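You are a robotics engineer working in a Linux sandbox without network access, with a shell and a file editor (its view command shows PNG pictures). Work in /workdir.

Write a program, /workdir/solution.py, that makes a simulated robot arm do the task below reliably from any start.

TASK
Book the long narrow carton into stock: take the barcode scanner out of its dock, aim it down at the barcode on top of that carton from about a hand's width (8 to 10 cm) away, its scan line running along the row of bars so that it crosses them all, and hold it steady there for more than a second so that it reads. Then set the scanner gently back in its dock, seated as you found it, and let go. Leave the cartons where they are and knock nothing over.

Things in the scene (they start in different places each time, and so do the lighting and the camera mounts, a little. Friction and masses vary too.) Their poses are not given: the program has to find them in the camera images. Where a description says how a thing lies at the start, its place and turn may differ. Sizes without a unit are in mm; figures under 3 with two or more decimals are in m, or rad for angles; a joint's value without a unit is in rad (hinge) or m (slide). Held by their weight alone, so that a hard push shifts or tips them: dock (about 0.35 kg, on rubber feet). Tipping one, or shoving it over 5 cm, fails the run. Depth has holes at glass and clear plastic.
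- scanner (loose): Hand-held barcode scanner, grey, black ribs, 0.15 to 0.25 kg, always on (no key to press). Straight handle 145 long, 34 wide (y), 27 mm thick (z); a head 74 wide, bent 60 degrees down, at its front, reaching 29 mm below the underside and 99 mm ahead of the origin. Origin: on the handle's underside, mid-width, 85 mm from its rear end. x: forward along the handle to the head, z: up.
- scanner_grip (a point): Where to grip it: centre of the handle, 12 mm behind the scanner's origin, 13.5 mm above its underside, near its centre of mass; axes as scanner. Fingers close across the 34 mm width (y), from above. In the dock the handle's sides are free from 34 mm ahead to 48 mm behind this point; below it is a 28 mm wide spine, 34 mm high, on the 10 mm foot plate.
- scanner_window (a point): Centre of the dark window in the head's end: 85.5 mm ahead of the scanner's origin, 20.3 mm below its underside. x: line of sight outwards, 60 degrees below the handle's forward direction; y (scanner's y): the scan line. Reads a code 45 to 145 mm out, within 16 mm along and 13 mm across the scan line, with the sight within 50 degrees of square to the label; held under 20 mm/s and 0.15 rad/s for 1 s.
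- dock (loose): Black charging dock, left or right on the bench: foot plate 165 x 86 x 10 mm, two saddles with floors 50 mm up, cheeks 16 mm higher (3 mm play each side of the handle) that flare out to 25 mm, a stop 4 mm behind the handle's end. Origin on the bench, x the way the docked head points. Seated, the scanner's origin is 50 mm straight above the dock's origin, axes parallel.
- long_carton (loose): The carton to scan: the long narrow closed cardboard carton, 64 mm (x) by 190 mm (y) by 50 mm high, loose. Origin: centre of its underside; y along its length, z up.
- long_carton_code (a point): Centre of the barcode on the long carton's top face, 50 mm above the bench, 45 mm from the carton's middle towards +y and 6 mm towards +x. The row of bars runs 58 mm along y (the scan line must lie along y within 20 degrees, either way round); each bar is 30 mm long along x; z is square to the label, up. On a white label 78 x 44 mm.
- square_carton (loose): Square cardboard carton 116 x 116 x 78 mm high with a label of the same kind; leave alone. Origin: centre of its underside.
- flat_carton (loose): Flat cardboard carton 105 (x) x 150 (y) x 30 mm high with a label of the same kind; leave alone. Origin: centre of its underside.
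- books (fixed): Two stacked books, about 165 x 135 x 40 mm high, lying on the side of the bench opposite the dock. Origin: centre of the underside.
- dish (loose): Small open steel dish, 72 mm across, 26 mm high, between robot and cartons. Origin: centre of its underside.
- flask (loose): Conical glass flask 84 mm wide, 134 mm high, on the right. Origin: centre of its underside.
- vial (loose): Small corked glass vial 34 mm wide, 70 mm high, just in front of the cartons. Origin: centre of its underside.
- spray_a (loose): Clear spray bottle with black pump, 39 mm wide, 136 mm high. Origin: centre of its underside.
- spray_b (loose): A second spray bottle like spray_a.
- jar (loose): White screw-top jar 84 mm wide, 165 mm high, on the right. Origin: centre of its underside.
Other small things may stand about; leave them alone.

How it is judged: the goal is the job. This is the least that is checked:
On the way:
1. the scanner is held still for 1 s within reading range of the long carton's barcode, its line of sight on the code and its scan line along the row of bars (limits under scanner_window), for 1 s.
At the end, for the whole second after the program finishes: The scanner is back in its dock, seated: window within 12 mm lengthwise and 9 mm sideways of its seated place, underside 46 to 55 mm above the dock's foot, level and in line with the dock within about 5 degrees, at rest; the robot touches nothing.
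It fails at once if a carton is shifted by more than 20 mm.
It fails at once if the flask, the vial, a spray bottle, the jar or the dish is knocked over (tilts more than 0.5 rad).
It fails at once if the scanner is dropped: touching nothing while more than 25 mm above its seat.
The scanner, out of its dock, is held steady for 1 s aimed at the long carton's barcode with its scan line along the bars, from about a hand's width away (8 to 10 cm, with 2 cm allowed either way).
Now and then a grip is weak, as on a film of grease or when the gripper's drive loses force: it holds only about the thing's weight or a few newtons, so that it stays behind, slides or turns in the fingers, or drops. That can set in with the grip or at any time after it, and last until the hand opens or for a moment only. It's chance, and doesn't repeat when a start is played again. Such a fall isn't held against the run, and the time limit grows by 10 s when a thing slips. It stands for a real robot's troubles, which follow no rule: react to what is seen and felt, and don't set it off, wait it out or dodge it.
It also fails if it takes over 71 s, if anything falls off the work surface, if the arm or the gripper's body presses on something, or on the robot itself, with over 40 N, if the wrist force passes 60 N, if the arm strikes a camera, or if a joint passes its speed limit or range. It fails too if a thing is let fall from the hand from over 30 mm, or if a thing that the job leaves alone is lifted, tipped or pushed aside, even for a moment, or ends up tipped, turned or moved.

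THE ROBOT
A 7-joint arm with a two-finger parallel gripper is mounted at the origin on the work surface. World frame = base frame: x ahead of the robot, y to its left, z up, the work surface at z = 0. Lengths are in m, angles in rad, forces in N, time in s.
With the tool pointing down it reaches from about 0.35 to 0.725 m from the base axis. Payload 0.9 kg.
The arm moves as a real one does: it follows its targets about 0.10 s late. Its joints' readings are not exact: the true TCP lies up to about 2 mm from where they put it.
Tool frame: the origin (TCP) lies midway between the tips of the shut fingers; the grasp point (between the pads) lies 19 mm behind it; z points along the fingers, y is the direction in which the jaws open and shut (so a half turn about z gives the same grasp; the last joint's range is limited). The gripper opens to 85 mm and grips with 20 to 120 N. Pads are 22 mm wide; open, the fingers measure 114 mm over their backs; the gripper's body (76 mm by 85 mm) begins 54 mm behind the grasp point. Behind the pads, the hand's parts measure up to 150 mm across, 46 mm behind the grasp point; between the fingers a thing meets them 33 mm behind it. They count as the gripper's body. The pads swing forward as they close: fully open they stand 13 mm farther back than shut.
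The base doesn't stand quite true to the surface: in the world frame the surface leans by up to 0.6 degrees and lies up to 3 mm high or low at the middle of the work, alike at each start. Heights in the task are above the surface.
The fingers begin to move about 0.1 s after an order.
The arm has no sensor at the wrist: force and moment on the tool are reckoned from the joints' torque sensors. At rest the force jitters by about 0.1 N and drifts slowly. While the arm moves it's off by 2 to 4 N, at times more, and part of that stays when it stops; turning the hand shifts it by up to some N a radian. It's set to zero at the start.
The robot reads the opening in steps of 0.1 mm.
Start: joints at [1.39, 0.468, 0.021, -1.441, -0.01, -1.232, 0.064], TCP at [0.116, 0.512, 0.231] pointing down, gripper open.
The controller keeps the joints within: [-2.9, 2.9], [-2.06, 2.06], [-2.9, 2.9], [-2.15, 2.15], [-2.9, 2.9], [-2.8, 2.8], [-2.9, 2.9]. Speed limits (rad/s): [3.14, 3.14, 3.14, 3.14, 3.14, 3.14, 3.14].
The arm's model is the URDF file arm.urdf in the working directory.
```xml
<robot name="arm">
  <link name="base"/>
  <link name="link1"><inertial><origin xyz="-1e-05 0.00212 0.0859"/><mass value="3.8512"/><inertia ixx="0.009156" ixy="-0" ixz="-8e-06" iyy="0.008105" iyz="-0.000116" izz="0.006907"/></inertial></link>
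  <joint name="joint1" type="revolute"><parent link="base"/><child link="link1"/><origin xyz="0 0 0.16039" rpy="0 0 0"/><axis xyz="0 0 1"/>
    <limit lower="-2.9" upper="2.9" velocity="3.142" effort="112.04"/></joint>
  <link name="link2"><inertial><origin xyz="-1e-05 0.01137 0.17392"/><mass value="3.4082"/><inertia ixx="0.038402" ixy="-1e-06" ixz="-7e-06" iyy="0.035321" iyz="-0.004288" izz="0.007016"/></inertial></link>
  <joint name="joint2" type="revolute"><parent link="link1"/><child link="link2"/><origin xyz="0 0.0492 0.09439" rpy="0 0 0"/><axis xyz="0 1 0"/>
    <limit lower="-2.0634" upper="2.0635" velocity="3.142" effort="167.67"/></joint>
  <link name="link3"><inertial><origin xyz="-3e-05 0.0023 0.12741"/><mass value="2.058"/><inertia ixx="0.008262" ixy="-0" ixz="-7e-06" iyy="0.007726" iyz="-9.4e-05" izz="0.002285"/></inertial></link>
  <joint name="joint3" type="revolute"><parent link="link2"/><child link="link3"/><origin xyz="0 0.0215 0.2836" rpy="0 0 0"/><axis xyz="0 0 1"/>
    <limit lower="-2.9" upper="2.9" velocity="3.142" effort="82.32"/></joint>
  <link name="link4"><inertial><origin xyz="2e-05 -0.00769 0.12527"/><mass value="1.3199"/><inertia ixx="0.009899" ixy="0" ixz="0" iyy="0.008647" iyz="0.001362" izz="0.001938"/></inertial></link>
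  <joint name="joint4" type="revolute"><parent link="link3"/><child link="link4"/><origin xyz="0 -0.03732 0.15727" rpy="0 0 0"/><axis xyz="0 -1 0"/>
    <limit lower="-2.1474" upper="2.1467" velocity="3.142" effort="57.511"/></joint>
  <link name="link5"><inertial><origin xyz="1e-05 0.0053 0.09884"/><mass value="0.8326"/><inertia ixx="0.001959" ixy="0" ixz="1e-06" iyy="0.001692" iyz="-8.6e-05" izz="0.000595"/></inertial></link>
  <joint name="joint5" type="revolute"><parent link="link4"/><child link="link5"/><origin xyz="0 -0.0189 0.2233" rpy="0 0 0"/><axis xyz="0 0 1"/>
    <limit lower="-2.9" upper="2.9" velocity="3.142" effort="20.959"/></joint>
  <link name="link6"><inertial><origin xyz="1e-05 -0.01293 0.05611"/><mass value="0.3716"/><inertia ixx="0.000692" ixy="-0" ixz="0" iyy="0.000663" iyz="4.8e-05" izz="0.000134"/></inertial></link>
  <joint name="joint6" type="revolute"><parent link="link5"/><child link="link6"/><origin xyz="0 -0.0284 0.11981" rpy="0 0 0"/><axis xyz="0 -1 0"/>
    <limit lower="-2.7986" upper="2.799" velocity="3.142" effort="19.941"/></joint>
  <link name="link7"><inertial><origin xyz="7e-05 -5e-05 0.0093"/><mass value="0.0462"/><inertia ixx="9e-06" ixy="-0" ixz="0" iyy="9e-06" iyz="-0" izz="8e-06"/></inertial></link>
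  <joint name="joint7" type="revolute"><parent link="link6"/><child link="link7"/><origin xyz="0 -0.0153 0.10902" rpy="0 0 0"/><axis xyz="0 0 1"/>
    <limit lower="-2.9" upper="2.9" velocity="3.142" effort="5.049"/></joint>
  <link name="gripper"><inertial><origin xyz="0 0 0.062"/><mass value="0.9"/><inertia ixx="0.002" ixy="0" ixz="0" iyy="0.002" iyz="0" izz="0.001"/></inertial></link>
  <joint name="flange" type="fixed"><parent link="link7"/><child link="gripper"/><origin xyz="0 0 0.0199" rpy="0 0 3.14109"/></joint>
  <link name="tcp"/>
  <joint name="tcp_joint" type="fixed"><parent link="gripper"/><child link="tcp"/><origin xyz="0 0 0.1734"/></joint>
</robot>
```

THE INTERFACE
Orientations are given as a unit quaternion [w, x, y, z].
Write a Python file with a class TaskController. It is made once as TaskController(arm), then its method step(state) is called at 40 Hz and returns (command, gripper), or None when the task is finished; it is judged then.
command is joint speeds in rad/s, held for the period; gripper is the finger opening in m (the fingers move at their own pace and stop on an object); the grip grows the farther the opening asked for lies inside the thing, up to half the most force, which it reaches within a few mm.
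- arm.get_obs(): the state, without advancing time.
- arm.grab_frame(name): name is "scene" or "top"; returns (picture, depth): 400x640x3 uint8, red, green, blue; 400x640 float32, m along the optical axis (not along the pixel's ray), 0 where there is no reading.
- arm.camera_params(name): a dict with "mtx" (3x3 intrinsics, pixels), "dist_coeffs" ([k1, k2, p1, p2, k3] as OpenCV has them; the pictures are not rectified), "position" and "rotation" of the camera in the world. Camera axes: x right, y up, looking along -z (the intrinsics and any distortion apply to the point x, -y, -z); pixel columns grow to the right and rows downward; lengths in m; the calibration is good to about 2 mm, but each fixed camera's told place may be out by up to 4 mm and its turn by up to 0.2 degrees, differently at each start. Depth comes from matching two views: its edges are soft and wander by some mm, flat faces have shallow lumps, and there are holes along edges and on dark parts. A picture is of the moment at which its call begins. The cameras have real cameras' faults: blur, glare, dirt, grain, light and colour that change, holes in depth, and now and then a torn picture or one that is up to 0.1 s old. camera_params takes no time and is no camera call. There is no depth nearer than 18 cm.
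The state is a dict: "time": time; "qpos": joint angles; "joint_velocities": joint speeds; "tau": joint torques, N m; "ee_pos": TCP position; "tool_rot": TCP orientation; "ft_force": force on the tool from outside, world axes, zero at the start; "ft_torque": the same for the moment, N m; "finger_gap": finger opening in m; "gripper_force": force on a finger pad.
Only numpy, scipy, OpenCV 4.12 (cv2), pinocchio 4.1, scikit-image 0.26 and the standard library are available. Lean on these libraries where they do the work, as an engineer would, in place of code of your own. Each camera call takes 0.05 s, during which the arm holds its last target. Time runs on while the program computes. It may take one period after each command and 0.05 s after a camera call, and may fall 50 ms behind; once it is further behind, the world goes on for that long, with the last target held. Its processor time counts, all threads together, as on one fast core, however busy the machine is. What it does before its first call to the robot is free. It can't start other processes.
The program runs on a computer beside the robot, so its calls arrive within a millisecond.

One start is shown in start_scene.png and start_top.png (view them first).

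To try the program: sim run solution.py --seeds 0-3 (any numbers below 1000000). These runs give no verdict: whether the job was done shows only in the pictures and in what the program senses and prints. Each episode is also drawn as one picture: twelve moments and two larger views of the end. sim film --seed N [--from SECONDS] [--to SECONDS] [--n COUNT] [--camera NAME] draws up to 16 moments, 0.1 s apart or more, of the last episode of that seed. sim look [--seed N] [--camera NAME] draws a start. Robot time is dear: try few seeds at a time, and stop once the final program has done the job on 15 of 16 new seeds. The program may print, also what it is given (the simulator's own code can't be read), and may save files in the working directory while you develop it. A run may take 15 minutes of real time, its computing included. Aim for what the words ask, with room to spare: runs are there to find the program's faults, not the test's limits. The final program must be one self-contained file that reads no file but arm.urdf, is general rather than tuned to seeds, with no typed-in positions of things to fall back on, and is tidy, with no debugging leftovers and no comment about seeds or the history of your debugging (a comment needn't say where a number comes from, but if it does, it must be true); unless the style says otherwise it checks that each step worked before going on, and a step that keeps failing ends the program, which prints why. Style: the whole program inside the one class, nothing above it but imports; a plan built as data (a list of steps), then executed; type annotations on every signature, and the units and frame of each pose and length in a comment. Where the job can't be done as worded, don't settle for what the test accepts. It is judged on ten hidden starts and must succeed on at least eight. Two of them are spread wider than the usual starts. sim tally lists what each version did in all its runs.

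View /workdir/start_scene.png

View /workdir/start_top.png

```bash
cd /workdir; ls -la; sim --help; sim run --help; sim look --help; sim film --help; nproc; python -V; python -c "import matplotlib; print(matplotlib.__version__)"
```

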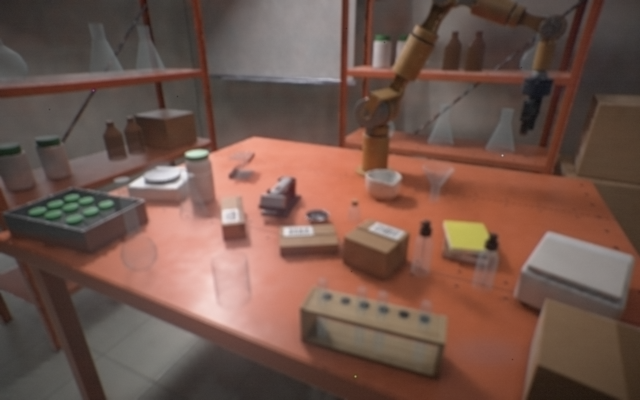

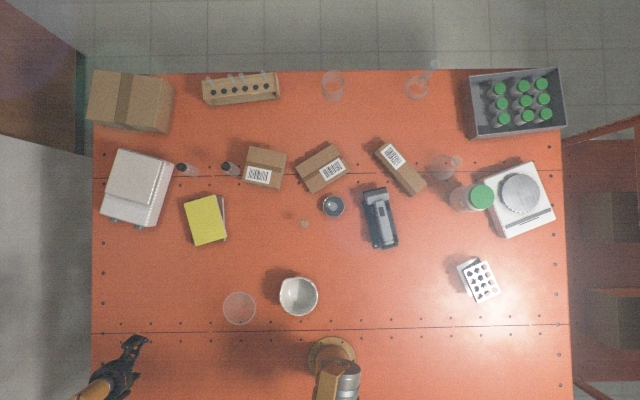

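```text
total 684
drwxr-xr-x  3 agent agent   4096 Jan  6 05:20 .
drwxr-xr-x 23 root  root    4096 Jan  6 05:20 ..
-rw-r--r--  1 agent agent   3454 Jan  1  1970 arm.urdf
drwxr-xr-x  2 agent agent   4096 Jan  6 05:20 pics
-rw-r--r--  1 agent agent 274136 Jan  1  1970 start_scene.png
-rw-r--r--  1 agent agent 405822 Jan  1  1970 start_top.png
usage: sim [-h] {run,look,film,tally} ...

positional arguments:
  {run,look,film,tally}

options:
  -h, --help            show this help message and exit
usage: sim run [-h] [--seeds SEEDS] [--film] program

positional arguments:
  program

options:
  -h, --help     show this help message and exit
  --seeds SEEDS
  --film
usage: sim look [-h] [--seed SEED] [--camera CAMERA]

options:
  -h, --help       show this help message and exit
  --seed SEED
  --camera CAMERA
usage: sim film [-h] [--seed SEED] [--from START] [--to STOP] [--n N]
                [--camera CAMERA]

options:
  -h, --help       show this help message and exit
  --seed SEED
  --from START
  --to STOP
  --n N
  --camera CAMERA
4
Python 3.13.15
Traceback (most recent call last):
  File "<string>", line 1, in <module>
    import matplotlib; print(matplotlib.__version__)
    ^^^^^^^^^^^^^^^^^
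ModuleNotFoundError: No module named 'matplotlib'
```

```bash
cd /workdir; ls pics; cat arm.urdf | head -5; for s in 1 2 3; do sim look --seed $s --camera top; done; sim look --seed 1; sim tally; ls pics
```

```text
<robot name="arm">
  <link name="base"/>
  <link name="link1"><inertial><origin xyz="-1e-05 0.00212 0.0859"/><mass value="3.8512"/><inertia ixx="0.009156" ixy="-0" ixz="-8e-06" iyy="0.008105" iyz="-0.000116" izz="0.006907"/></inertial></link>
  <joint name="joint1" type="revolute"><parent link="base"/><child link="link1"/><origin xyz="0 0 0.16039" rpy="0 0 0"/><axis xyz="0 0 1"/>
    <limit lower="-2.9" upper="2.9" velocity="3.142" effort="112.04"/></joint>
picture: /workdir/pics/look_1.png
picture: /workdir/pics/look_2.png
picture: /workdir/pics/look_3.png
picture: /workdir/pics/look_4.png
no runs yet
look_1.png
look_2.png
look_3.png
look_4.png
```

View /workdir/pics/look_1.png

View /workdir/pics/look_2.png

View /workdir/pics/look_3.png

View /workdir/pics/look_4.png

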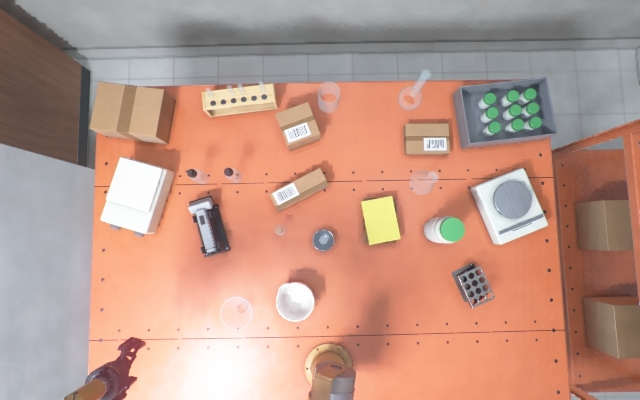

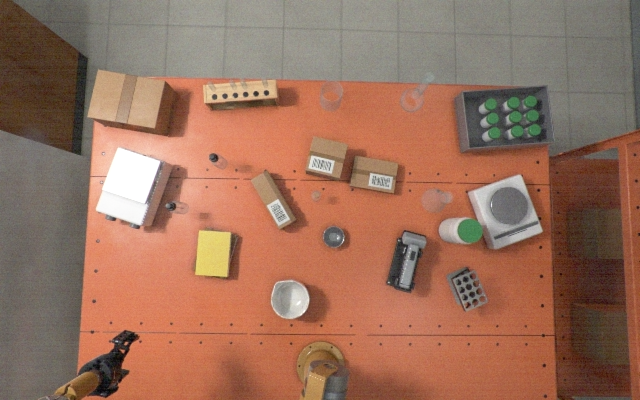

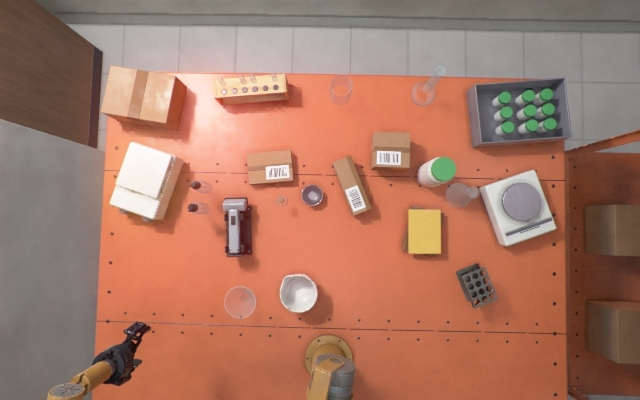

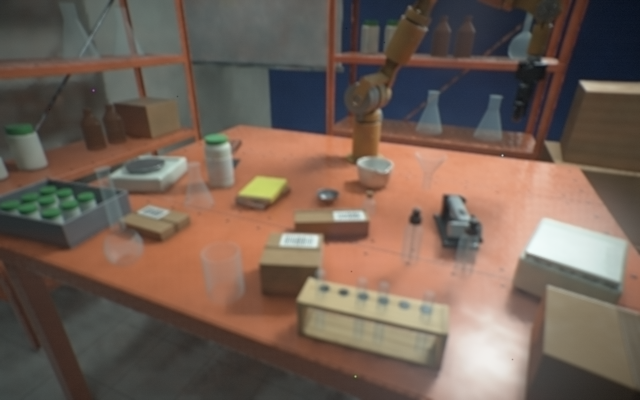

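```bash
cd /workdir; mkdir -p data; cat > rec.py <<'E'
import numpy as np, pickle, time, os
class TaskController:
    def __init__(self, arm):
        self.arm=arm
    def step(self, state):
        a=self.arm; d={'state':state}
        for n,k in (('top',10),('scene',6)):
            d[n]=[a.grab_frame(n) for _ in range(k)]
            d[n+'_p']=a.camera_params(n)
        i=len(os.listdir('data'))
        pickle.dump(d,open(f'data/r{time.time_ns()}.pkl','wb'))
        print(state, d['top_p'], d['scene_p'], a.get_obs()['time'])
        return None
E
time sim run rec.py --seeds 0-7 | head -120; ls -la data
```

```text
seed 0: ran (2.1 s)
  peaks (forces smoothed over 0.04 s; joint_speed as a share of its limit): {'wrist_N': 0.02, 'joint_speed': 0.0}
  printed:
    {'time': 0.0, 'qpos': array([ 1.3903818 ,  0.46904124,  0.02058413, -1.442109  , -0.00969034,
           -1.23203875,  0.06442956]), 'joint_velocities': array([-9.16369608e-04, -6.66021001e-04, -7.58714861e-04,  1.99832668e-04,
            7.20787091e-05,  6.35647014e-04,  4.16061851e-04]), 'tau': array([ 6.55903705e-02, -2.14180234e+01, -8.83041907e-01,  8.22014508e+00,
           -4.71950273e-01, -8.03189917e-03,  3.92148320e-03]), 'ee_pos': array([0.11584951, 0.51169078, 0.23068219]), 'tool_rot': array([ 4.40440587e-04,  7.81315302e-01,  6.24136069e-01, -6.10230420e-04]), 'ft_force': array([0., 0., 0.]), 'ft_torque': array([-0.00383758, -0.00248229, -0.00577232]), 'gripper_force': 0.0, 'finger_gap': 0.08535} {'mtx': array([[360.225     ,   0.        , 321.23333333],
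           [  0.        , 359.85833333, 200.35      ],
           [  0.        ,   0.        ,   1.        ]]), 'dist_coeffs': array([-5.334e-02,  6.130e-02,  9.000e-05,  2.300e-04, -2.032e-02]), 'position': array([0.45503079, 0.01021847, 1.20483145]), 'rotation': array([-0.7044693 , -0.02744512,  0.0299328 ,  0.70857166])} {'mtx': array([[356.42222222,   0.        , 319.5       ],
           [  0.        , 356.42222222, 199.5       ],
           [  0.        ,   0.        ,   1.        ]]), 'dist_coeffs': array([-0.05,  0.06,  0.  ,  0.  ,  0.  ]), 'position': array([1.34388272, 0.39871863, 0.52084985]), 'rotation': array([0.45685058, 0.28037913, 0.43805615, 0.7216522 ])} 0.8
seed 1: ran (2.1 s)
  peaks (forces smoothed over 0.04 s; joint_speed as a share of its limit): {'wrist_N': 0.02, 'joint_speed': 0.0}
  printed:
    {'time': 0.0, 'qpos': array([ 1.39040087,  0.46905872,  0.02055754, -1.44212798, -0.00968495,
           -1.2319883 ,  0.06439186]), 'joint_velocities': array([-7.80961714e-04, -3.22133433e-04,  1.00794411e-03,  1.00089913e-03,
            1.88313758e-04, -6.72256699e-05,  6.81350597e-04]), 'tau': array([ 6.61594339e-02, -2.14137890e+01, -8.81006289e-01,  8.22518563e+00,
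           -4.68178347e-01, -6.40560346e-03,  3.85518432e-03]), 'ee_pos': array([0.11585135, 0.51169556, 0.23066776]), 'tool_rot': array([ 4.38214699e-04,  7.81305504e-01,  6.24148343e-01, -6.02973812e-04]), 'ft_force': array([0., 0., 0.]), 'ft_torque': array([ 0.00569619, -0.01303261,  0.00385583]), 'gripper_force': 0.0, 'finger_gap': 0.08535} {'mtx': array([[360.225     ,   0.        , 321.23333333],
           [  0.        , 359.85833333, 200.35      ],
           [  0.        ,   0.        ,   1.        ]]), 'dist_coeffs': array([-5.334e-02,  6.130e-02,  9.000e-05,  2.300e-04, -2.032e-02]), 'position': array([0.43903339, 0.01974159, 1.22806911]), 'rotation': array([-0.69911733, -0.03107927,  0.03240612,  0.71359575])} {'mtx': array([[356.42222222,   0.        , 319.5       ],
           [  0.        , 356.42222222, 199.5       ],
           [  0.        ,   0.        ,   1.        ]]), 'dist_coeffs': array([-0.05,  0.06,  0.  ,  0.  ,  0.  ]), 'position': array([1.3463334 , 0.37442788, 0.48598235]), 'rotation': array([0.46504808, 0.2933626 , 0.44247934, 0.70843539])} 0.8
seed 2: ran (2.1 s)
  peaks (forces smoothed over 0.04 s; joint_speed as a share of its limit): {'wrist_N': 0.02, 'joint_speed': 0.0}
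  printed:
    {'time': 0.0, 'qpos': array([ 1.39042654,  0.46905937,  0.0205698 , -1.44211078, -0.0097057 ,
           -1.231973  ,  0.06440457]), 'joint_velocities': array([ 5.86843262e-04,  4.73221927e-05,  5.63091459e-04, -4.75237320e-04,
            7.40042640e-05, -5.39704462e-04,  3.95114940e-04]), 'tau': array([ 6.55139808e-02, -2.14176757e+01, -8.87334894e-01,  8.22009890e+00,
           -4.70790221e-01, -7.74451833e-03, -6.58660165e-04]), 'ee_pos': array([0.11584044, 0.51171156, 0.23067331]), 'tool_rot': array([ 4.32676369e-04,  7.81295946e-01,  6.24160327e-01, -5.86404789e-04]), 'ft_force': array([0., 0., 0.]), 'ft_torque': array([ 0.00143457,  0.00748422, -0.00407619]), 'gripper_force': 0.0, 'finger_gap': 0.08535} {'mtx': array([[360.225     ,   0.        , 321.23333333],
           [  0.        , 359.85833333, 200.35      ],
           [  0.        ,   0.        ,   1.        ]]), 'dist_coeffs': array([-5.334e-02,  6.130e-02,  9.000e-05,  2.300e-04, -2.032e-02]), 'position': array([0.44853168, 0.03717741, 1.23272661]), 'rotation': array([ 0.71118582,  0.02031452, -0.03939477, -0.70160537])} {'mtx': array([[356.42222222,   0.        , 319.5       ],
           [  0.        , 356.42222222, 199.5       ],
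           [  0.        ,   0.        ,   1.        ]]), 'dist_coeffs': array([-0.05,  0.06,  0.  ,  0.  ,  0.  ]), 'position': array([1.36327625, 0.40463744, 0.50773803]), 'rotation': array([0.46037771, 0.27206085, 0.45055703, 0.71486615])} 0.8
seed 3: ran (2.1 s)
  peaks (forces smoothed over 0.04 s; joint_speed as a share of its limit): {'wrist_N': 0.02, 'joint_speed': 0.0}
  printed:
    {'time': 0.0, 'qpos': array([ 1.39040804,  0.46905594,  0.02055075, -1.44211295, -0.00965928,
           -1.23199835,  0.06441058]), 'joint_velocities': array([ 0.00010349,  0.00023008, -0.00017457, -0.00025964, -0.00037462,
           -0.00133352,  0.00027436]), 'tau': array([ 6.98129726e-02, -2.14158675e+01, -8.85124175e-01,  8.21623184e+00,
           -4.70900307e-01, -5.28678226e-03,  4.73891597e-03]), 'ee_pos': array([0.11584407, 0.51169928, 0.23067331]), 'tool_rot': array([ 4.27851204e-04,  7.81313710e-01,  6.24138074e-01, -6.07195165e-04]), 'ft_force': array([0., 0., 0.]), 'ft_torque': array([-0.00379106, -0.00527026, -0.00805914]), 'gripper_force': 0.0, 'finger_gap': 0.08535} {'mtx': array([[360.225     ,   0.        , 321.23333333],
           [  0.        , 359.85833333, 200.35      ],
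           [  0.        ,   0.        ,   1.        ]]), 'dist_coeffs': array([-5.334e-02,  6.130e-02,  9.000e-05,  2.300e-04, -2.032e-02]), 'position': array([0.46284842, 0.02105323, 1.23190042]), 'rotation': array([ 0.71494303,  0.02319927, -0.01645609, -0.69860393])} {'mtx': array([[356.42222222,   0.        , 319.5       ],
           [  0.        , 356.42222222, 199.5       ],
           [  0.        ,   0.        ,   1.        ]]), 'dist_coeffs': array([-0.05,  0.06,  0.  ,  0.  ,  0.  ]), 'position': array([1.36244122, 0.38736014, 0.50980457]), 'rotation': array([0.46153978, 0.27902036, 0.4428549 , 0.71624591])} 0.8
seed 4: ran (2.1 s)
  peaks (forces smoothed over 0.04 s; joint_speed as a share of its limit): {'wrist_N': 0.02, 'joint_speed': 0.0}
  printed:
    {'time': 0.0, 'qpos': array([ 1.39040537,  0.46905952,  0.02056442, -1.44209765, -0.00968097,
           -1.23199965,  0.0643692 ]), 'joint_velocities': array([-2.58114758e-04, -6.93726145e-04, -4.16942113e-04,  4.18219047e-04,
           -1.94733983e-05, -9.55588059e-04,  2.71958891e-04]), 'tau': array([ 6.70335589e-02, -2.14211026e+01, -8.86671552e-01,  8.22087543e+00,
           -4.72826576e-01, -2.17005307e-03, -1.68443638e-03]), 'ee_pos': array([0.11584636, 0.51170639, 0.2306767 ]), 'tool_rot': array([ 4.29565801e-04,  7.81295618e-01,  6.24160728e-01, -5.98508074e-04]), 'ft_force': array([0., 0., 0.]), 'ft_torque': array([ 0.01496919, -0.01075149,  0.01607519]), 'gripper_force': 0.0, 'finger_gap': 0.08535} {'mtx': array([[360.225     ,   0.        , 321.23333333],
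           [  0.        , 359.85833333, 200.35      ],
           [  0.        ,   0.        ,   1.        ]]), 'dist_coeffs': array([-5.334e-02,  6.130e-02,  9.000e-05,  2.300e-04, -2.032e-02]), 'position': array([0.44116499, 0.00770667, 1.23003286]), 'rotation': array([ 0.71117761,  0.03961716, -0.02802279, -0.70133559])} {'mtx': array([[356.42222222,   0.        , 319.5       ],
           [  0.        , 356.42222222, 199.5       ],
           [  0.        ,   0.        ,   1.        ]]), 'dist_coeffs': array([-0.05,  0.06,  0.  ,  0.  ,  0.  ]), 'position': array([1.35932913, 0.41295577, 0.50813331]), 'rotation': array([0.463276  , 0.28652874, 0.45006117, 0.70761683])} 0.8
seed 5: ran (2.1 s)
  peaks (forces smoothed over 0.04 s; joint_speed as a share of its limit): {'wrist_N': 0.02, 'joint_speed': 0.0}
  printed:
    {'time': 0.0, 'qpos': array([ 1.39040948,  0.4690393 ,  0.02055946, -1.44214203, -0.00967735,
           -1.23202362,  0.06436342]), 'joint_velocities': array([-4.44568534e-04, -1.10334313e-03,  2.89750968e-04,  1.85397707e-04,
            3.35454141e-05, -1.93797686e-03, -2.64913309e-04]), 'tau': array([ 6.87997051e-02, -2.14221310e+01, -8.82790682e-01,  8.21428279e+00,
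           -4.73590678e-01, -8.79611788e-03,  5.64946661e-03]), 'ee_pos': array([0.11584132, 0.51168126, 0.23067303]), 'tool_rot': array([ 4.45440816e-04,  7.81294146e-01,  6.24162542e-01, -6.16625612e-04]), 'ft_force': array([0., 0., 0.]), 'ft_torque': array([-0.00126507,  0.00338619,  0.00542809]), 'gripper_force': 0.0, 'finger_gap': 0.08535} {'mtx': array([[360.225     ,   0.        , 321.23333333],
           [  0.        , 359.85833333, 200.35      ],
           [  0.        ,   0.        ,   1.        ]]), 'dist_coeffs': array([-5.334e-02,  6.130e-02,  9.000e-05,  2.300e-04, -2.032e-02]), 'position': array([0.44979704, 0.03162843, 1.21813531]), 'rotation': array([-0.70155565, -0.01988776,  0.03320438,  0.7115628 ])} {'mtx': array([[356.42222222,   0.        , 319.5       ],
           [  0.        , 356.42222222, 199.5       ],
           [  0.        ,   0.        ,   1.        ]]), 'dist_coeffs': array([-0.05,  0.06,  0.  ,  0.  ,  0.  ]), 'position': array([1.3494067 , 0.38451893, 0.50909669]), 'rotation': array([0.44800034, 0.28722361, 0.44306131, 0.72145337])} 0.8
seed 6: ran (2.1 s)
  peaks (forces smoothed over 0.04 s; joint_speed as a share of its limit): {'wrist_N': 0.02, 'joint_speed': 0.0}
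  printed:
    {'time': 0.0, 'qpos': array([ 1.39038009,  0.46903616,  0.02055877, -1.44212113, -0.00971204,
           -1.23197629,  0.06439642]), 'joint_velocities': array([ 7.06565054e-05, -7.66215975e-04, -2.87325089e-04,  4.86711611e-04,
           -1.86148255e-04, -1.01216149e-03,  3.59650776e-04]), 'tau': array([ 7.06245124e-02, -2.14140084e+01, -8.82861198e-01,  8.22090469e+00,
           -4.75461740e-01, -5.57403541e-03,  8.98827982e-04]), 'ee_pos': array([0.11587026, 0.51169946, 0.23068286]), 'tool_rot': array([ 4.33706579e-04,  7.81310286e-01,  6.24142382e-01, -5.79077465e-04]), 'ft_force': array([0., 0., 0.]), 'ft_torque': array([0.0065856 , 0.00239657, 0.00305445]), 'gripper_force': 0.0, 'finger_gap': 0.08535} {'mtx': array([[360.225     ,   0.        , 321.23333333],
           [  0.        , 359.85833333, 200.35      ],
           [  0.        ,   0.        ,   1.        ]]), 'dist_coeffs': array([-5.334e-02,  6.130e-02,  9.000e-05,  2.300e-04, -2.032e-02]), 'position': array([0.47755252, 0.00517871, 1.21916206]), 'rotation': array([ 0.71017514,  0.02253786, -0.02258273, -0.70330173])} {'mtx': array([[356.42222222,   0.        , 319.5       ],
           [  0.        , 356.42222222, 199.5       ],
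           [  0.        ,   0.        ,   1.        ]]), 'dist_coeffs': array([-0.05,  0.06,  0.  ,  0.  ,  0.  ]), 'position': array([1.3453769 , 0.38949856, 0.51415869]), 'rotation': array([0.46374332, 0.28439966, 0.43797148, 0.7157094 ])} 0.8
seed 7: ran (2.1 s)
  peaks (forces smoothed over 0.04 s; joint_speed as a share of its limit): {'wrist_N': 0.02, 'joint_speed': 0.0}
  printed:
    {'time': 0.0, 'qpos': array([ 1.39038707,  0.46906017,  0.02055471, -1.44214935, -0.00968082,
           -1.23201744,  0.06439542]), 'joint_velocities': array([ 5.15296661e-05, -2.01242986e-04,  7.68062210e-04, -3.30853899e-04,
           -3.33914082e-05, -4.07835457e-04, -7.47998897e-05]), 'tau': array([ 7.42788828e-02, -2.14206118e+01, -8.89903613e-01,  8.22482316e+00,
           -4.73137911e-01, -1.25842812e-02,  4.23270062e-03]), 'ee_pos': array([0.11585562, 0.51167611, 0.23066006]), 'tool_rot': array([ 4.54693127e-04,  7.81312059e-01,  6.24140105e-01, -6.23122542e-04]), 'ft_force': array([0., 0., 0.]), 'ft_torque': array([-0.00803887,  0.00538351,  0.01458427]), 'gripper_force': 0.0, 'finger_gap': 0.08535} {'mtx': array([[360.225     ,   0.        , 321.23333333],
           [  0.        , 359.85833333, 200.35      ],
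           [  0.        ,   0.        ,   1.        ]]), 'dist_coeffs': array([-5.334e-02,  6.130e-02,  9.000e-05,  2.300e-04, -2.032e-02]), 'position': array([0.43868953, 0.01192495, 1.2103173 ]), 'rotation': array([ 0.71594232,  0.03797872, -0.02754645, -0.69658123])} {'mtx': array([[356.42222222,   0.        , 319.5       ],
           [  0.        , 356.42222222, 199.5       ],
           [  0.        ,   0.        ,   1.        ]]), 'dist_coeffs': array([-0.05,  0.06,  0.  ,  0.  ,  0.  ]), 'position': array([1.33686435, 0.38157789, 0.48422234]), 'rotation': array([0.46412821, 0.27822949, 0.45342998, 0.70821933])} 0.8
8 run
total 224040
drwxr-xr-x 2 agent agent     4096 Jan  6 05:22 .
drwxr-xr-x 4 agent agent     4096 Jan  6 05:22 ..
-rw-r--r-- 1 agent agent 28675038 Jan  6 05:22 r1799212938536695256.pkl
-rw-r--r-- 1 agent agent 28675038 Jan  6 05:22 r1799212939358646735.pkl
-rw-r--r-- 1 agent agent 28675038 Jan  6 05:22 r1799212939732606424.pkl
-rw-r--r-- 1 agent agent 28675038 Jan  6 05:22 r1799212941553552116.pkl
-rw-r--r-- 1 agent agent 28675038 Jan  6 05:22 r1799212954034210821.pkl
-rw-r--r-- 1 agent agent 28675038 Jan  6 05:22 r1799212955044860986.pkl
-rw-r--r-- 1 agent agent 28675038 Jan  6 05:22 r1799212955225973447.pkl
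-rw-r--r-- 1 agent agent 28675038 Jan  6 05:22 r1799212956497396080.pkl

real	0m32.595s
user	0m0.033s
sys	0m0.006s
```

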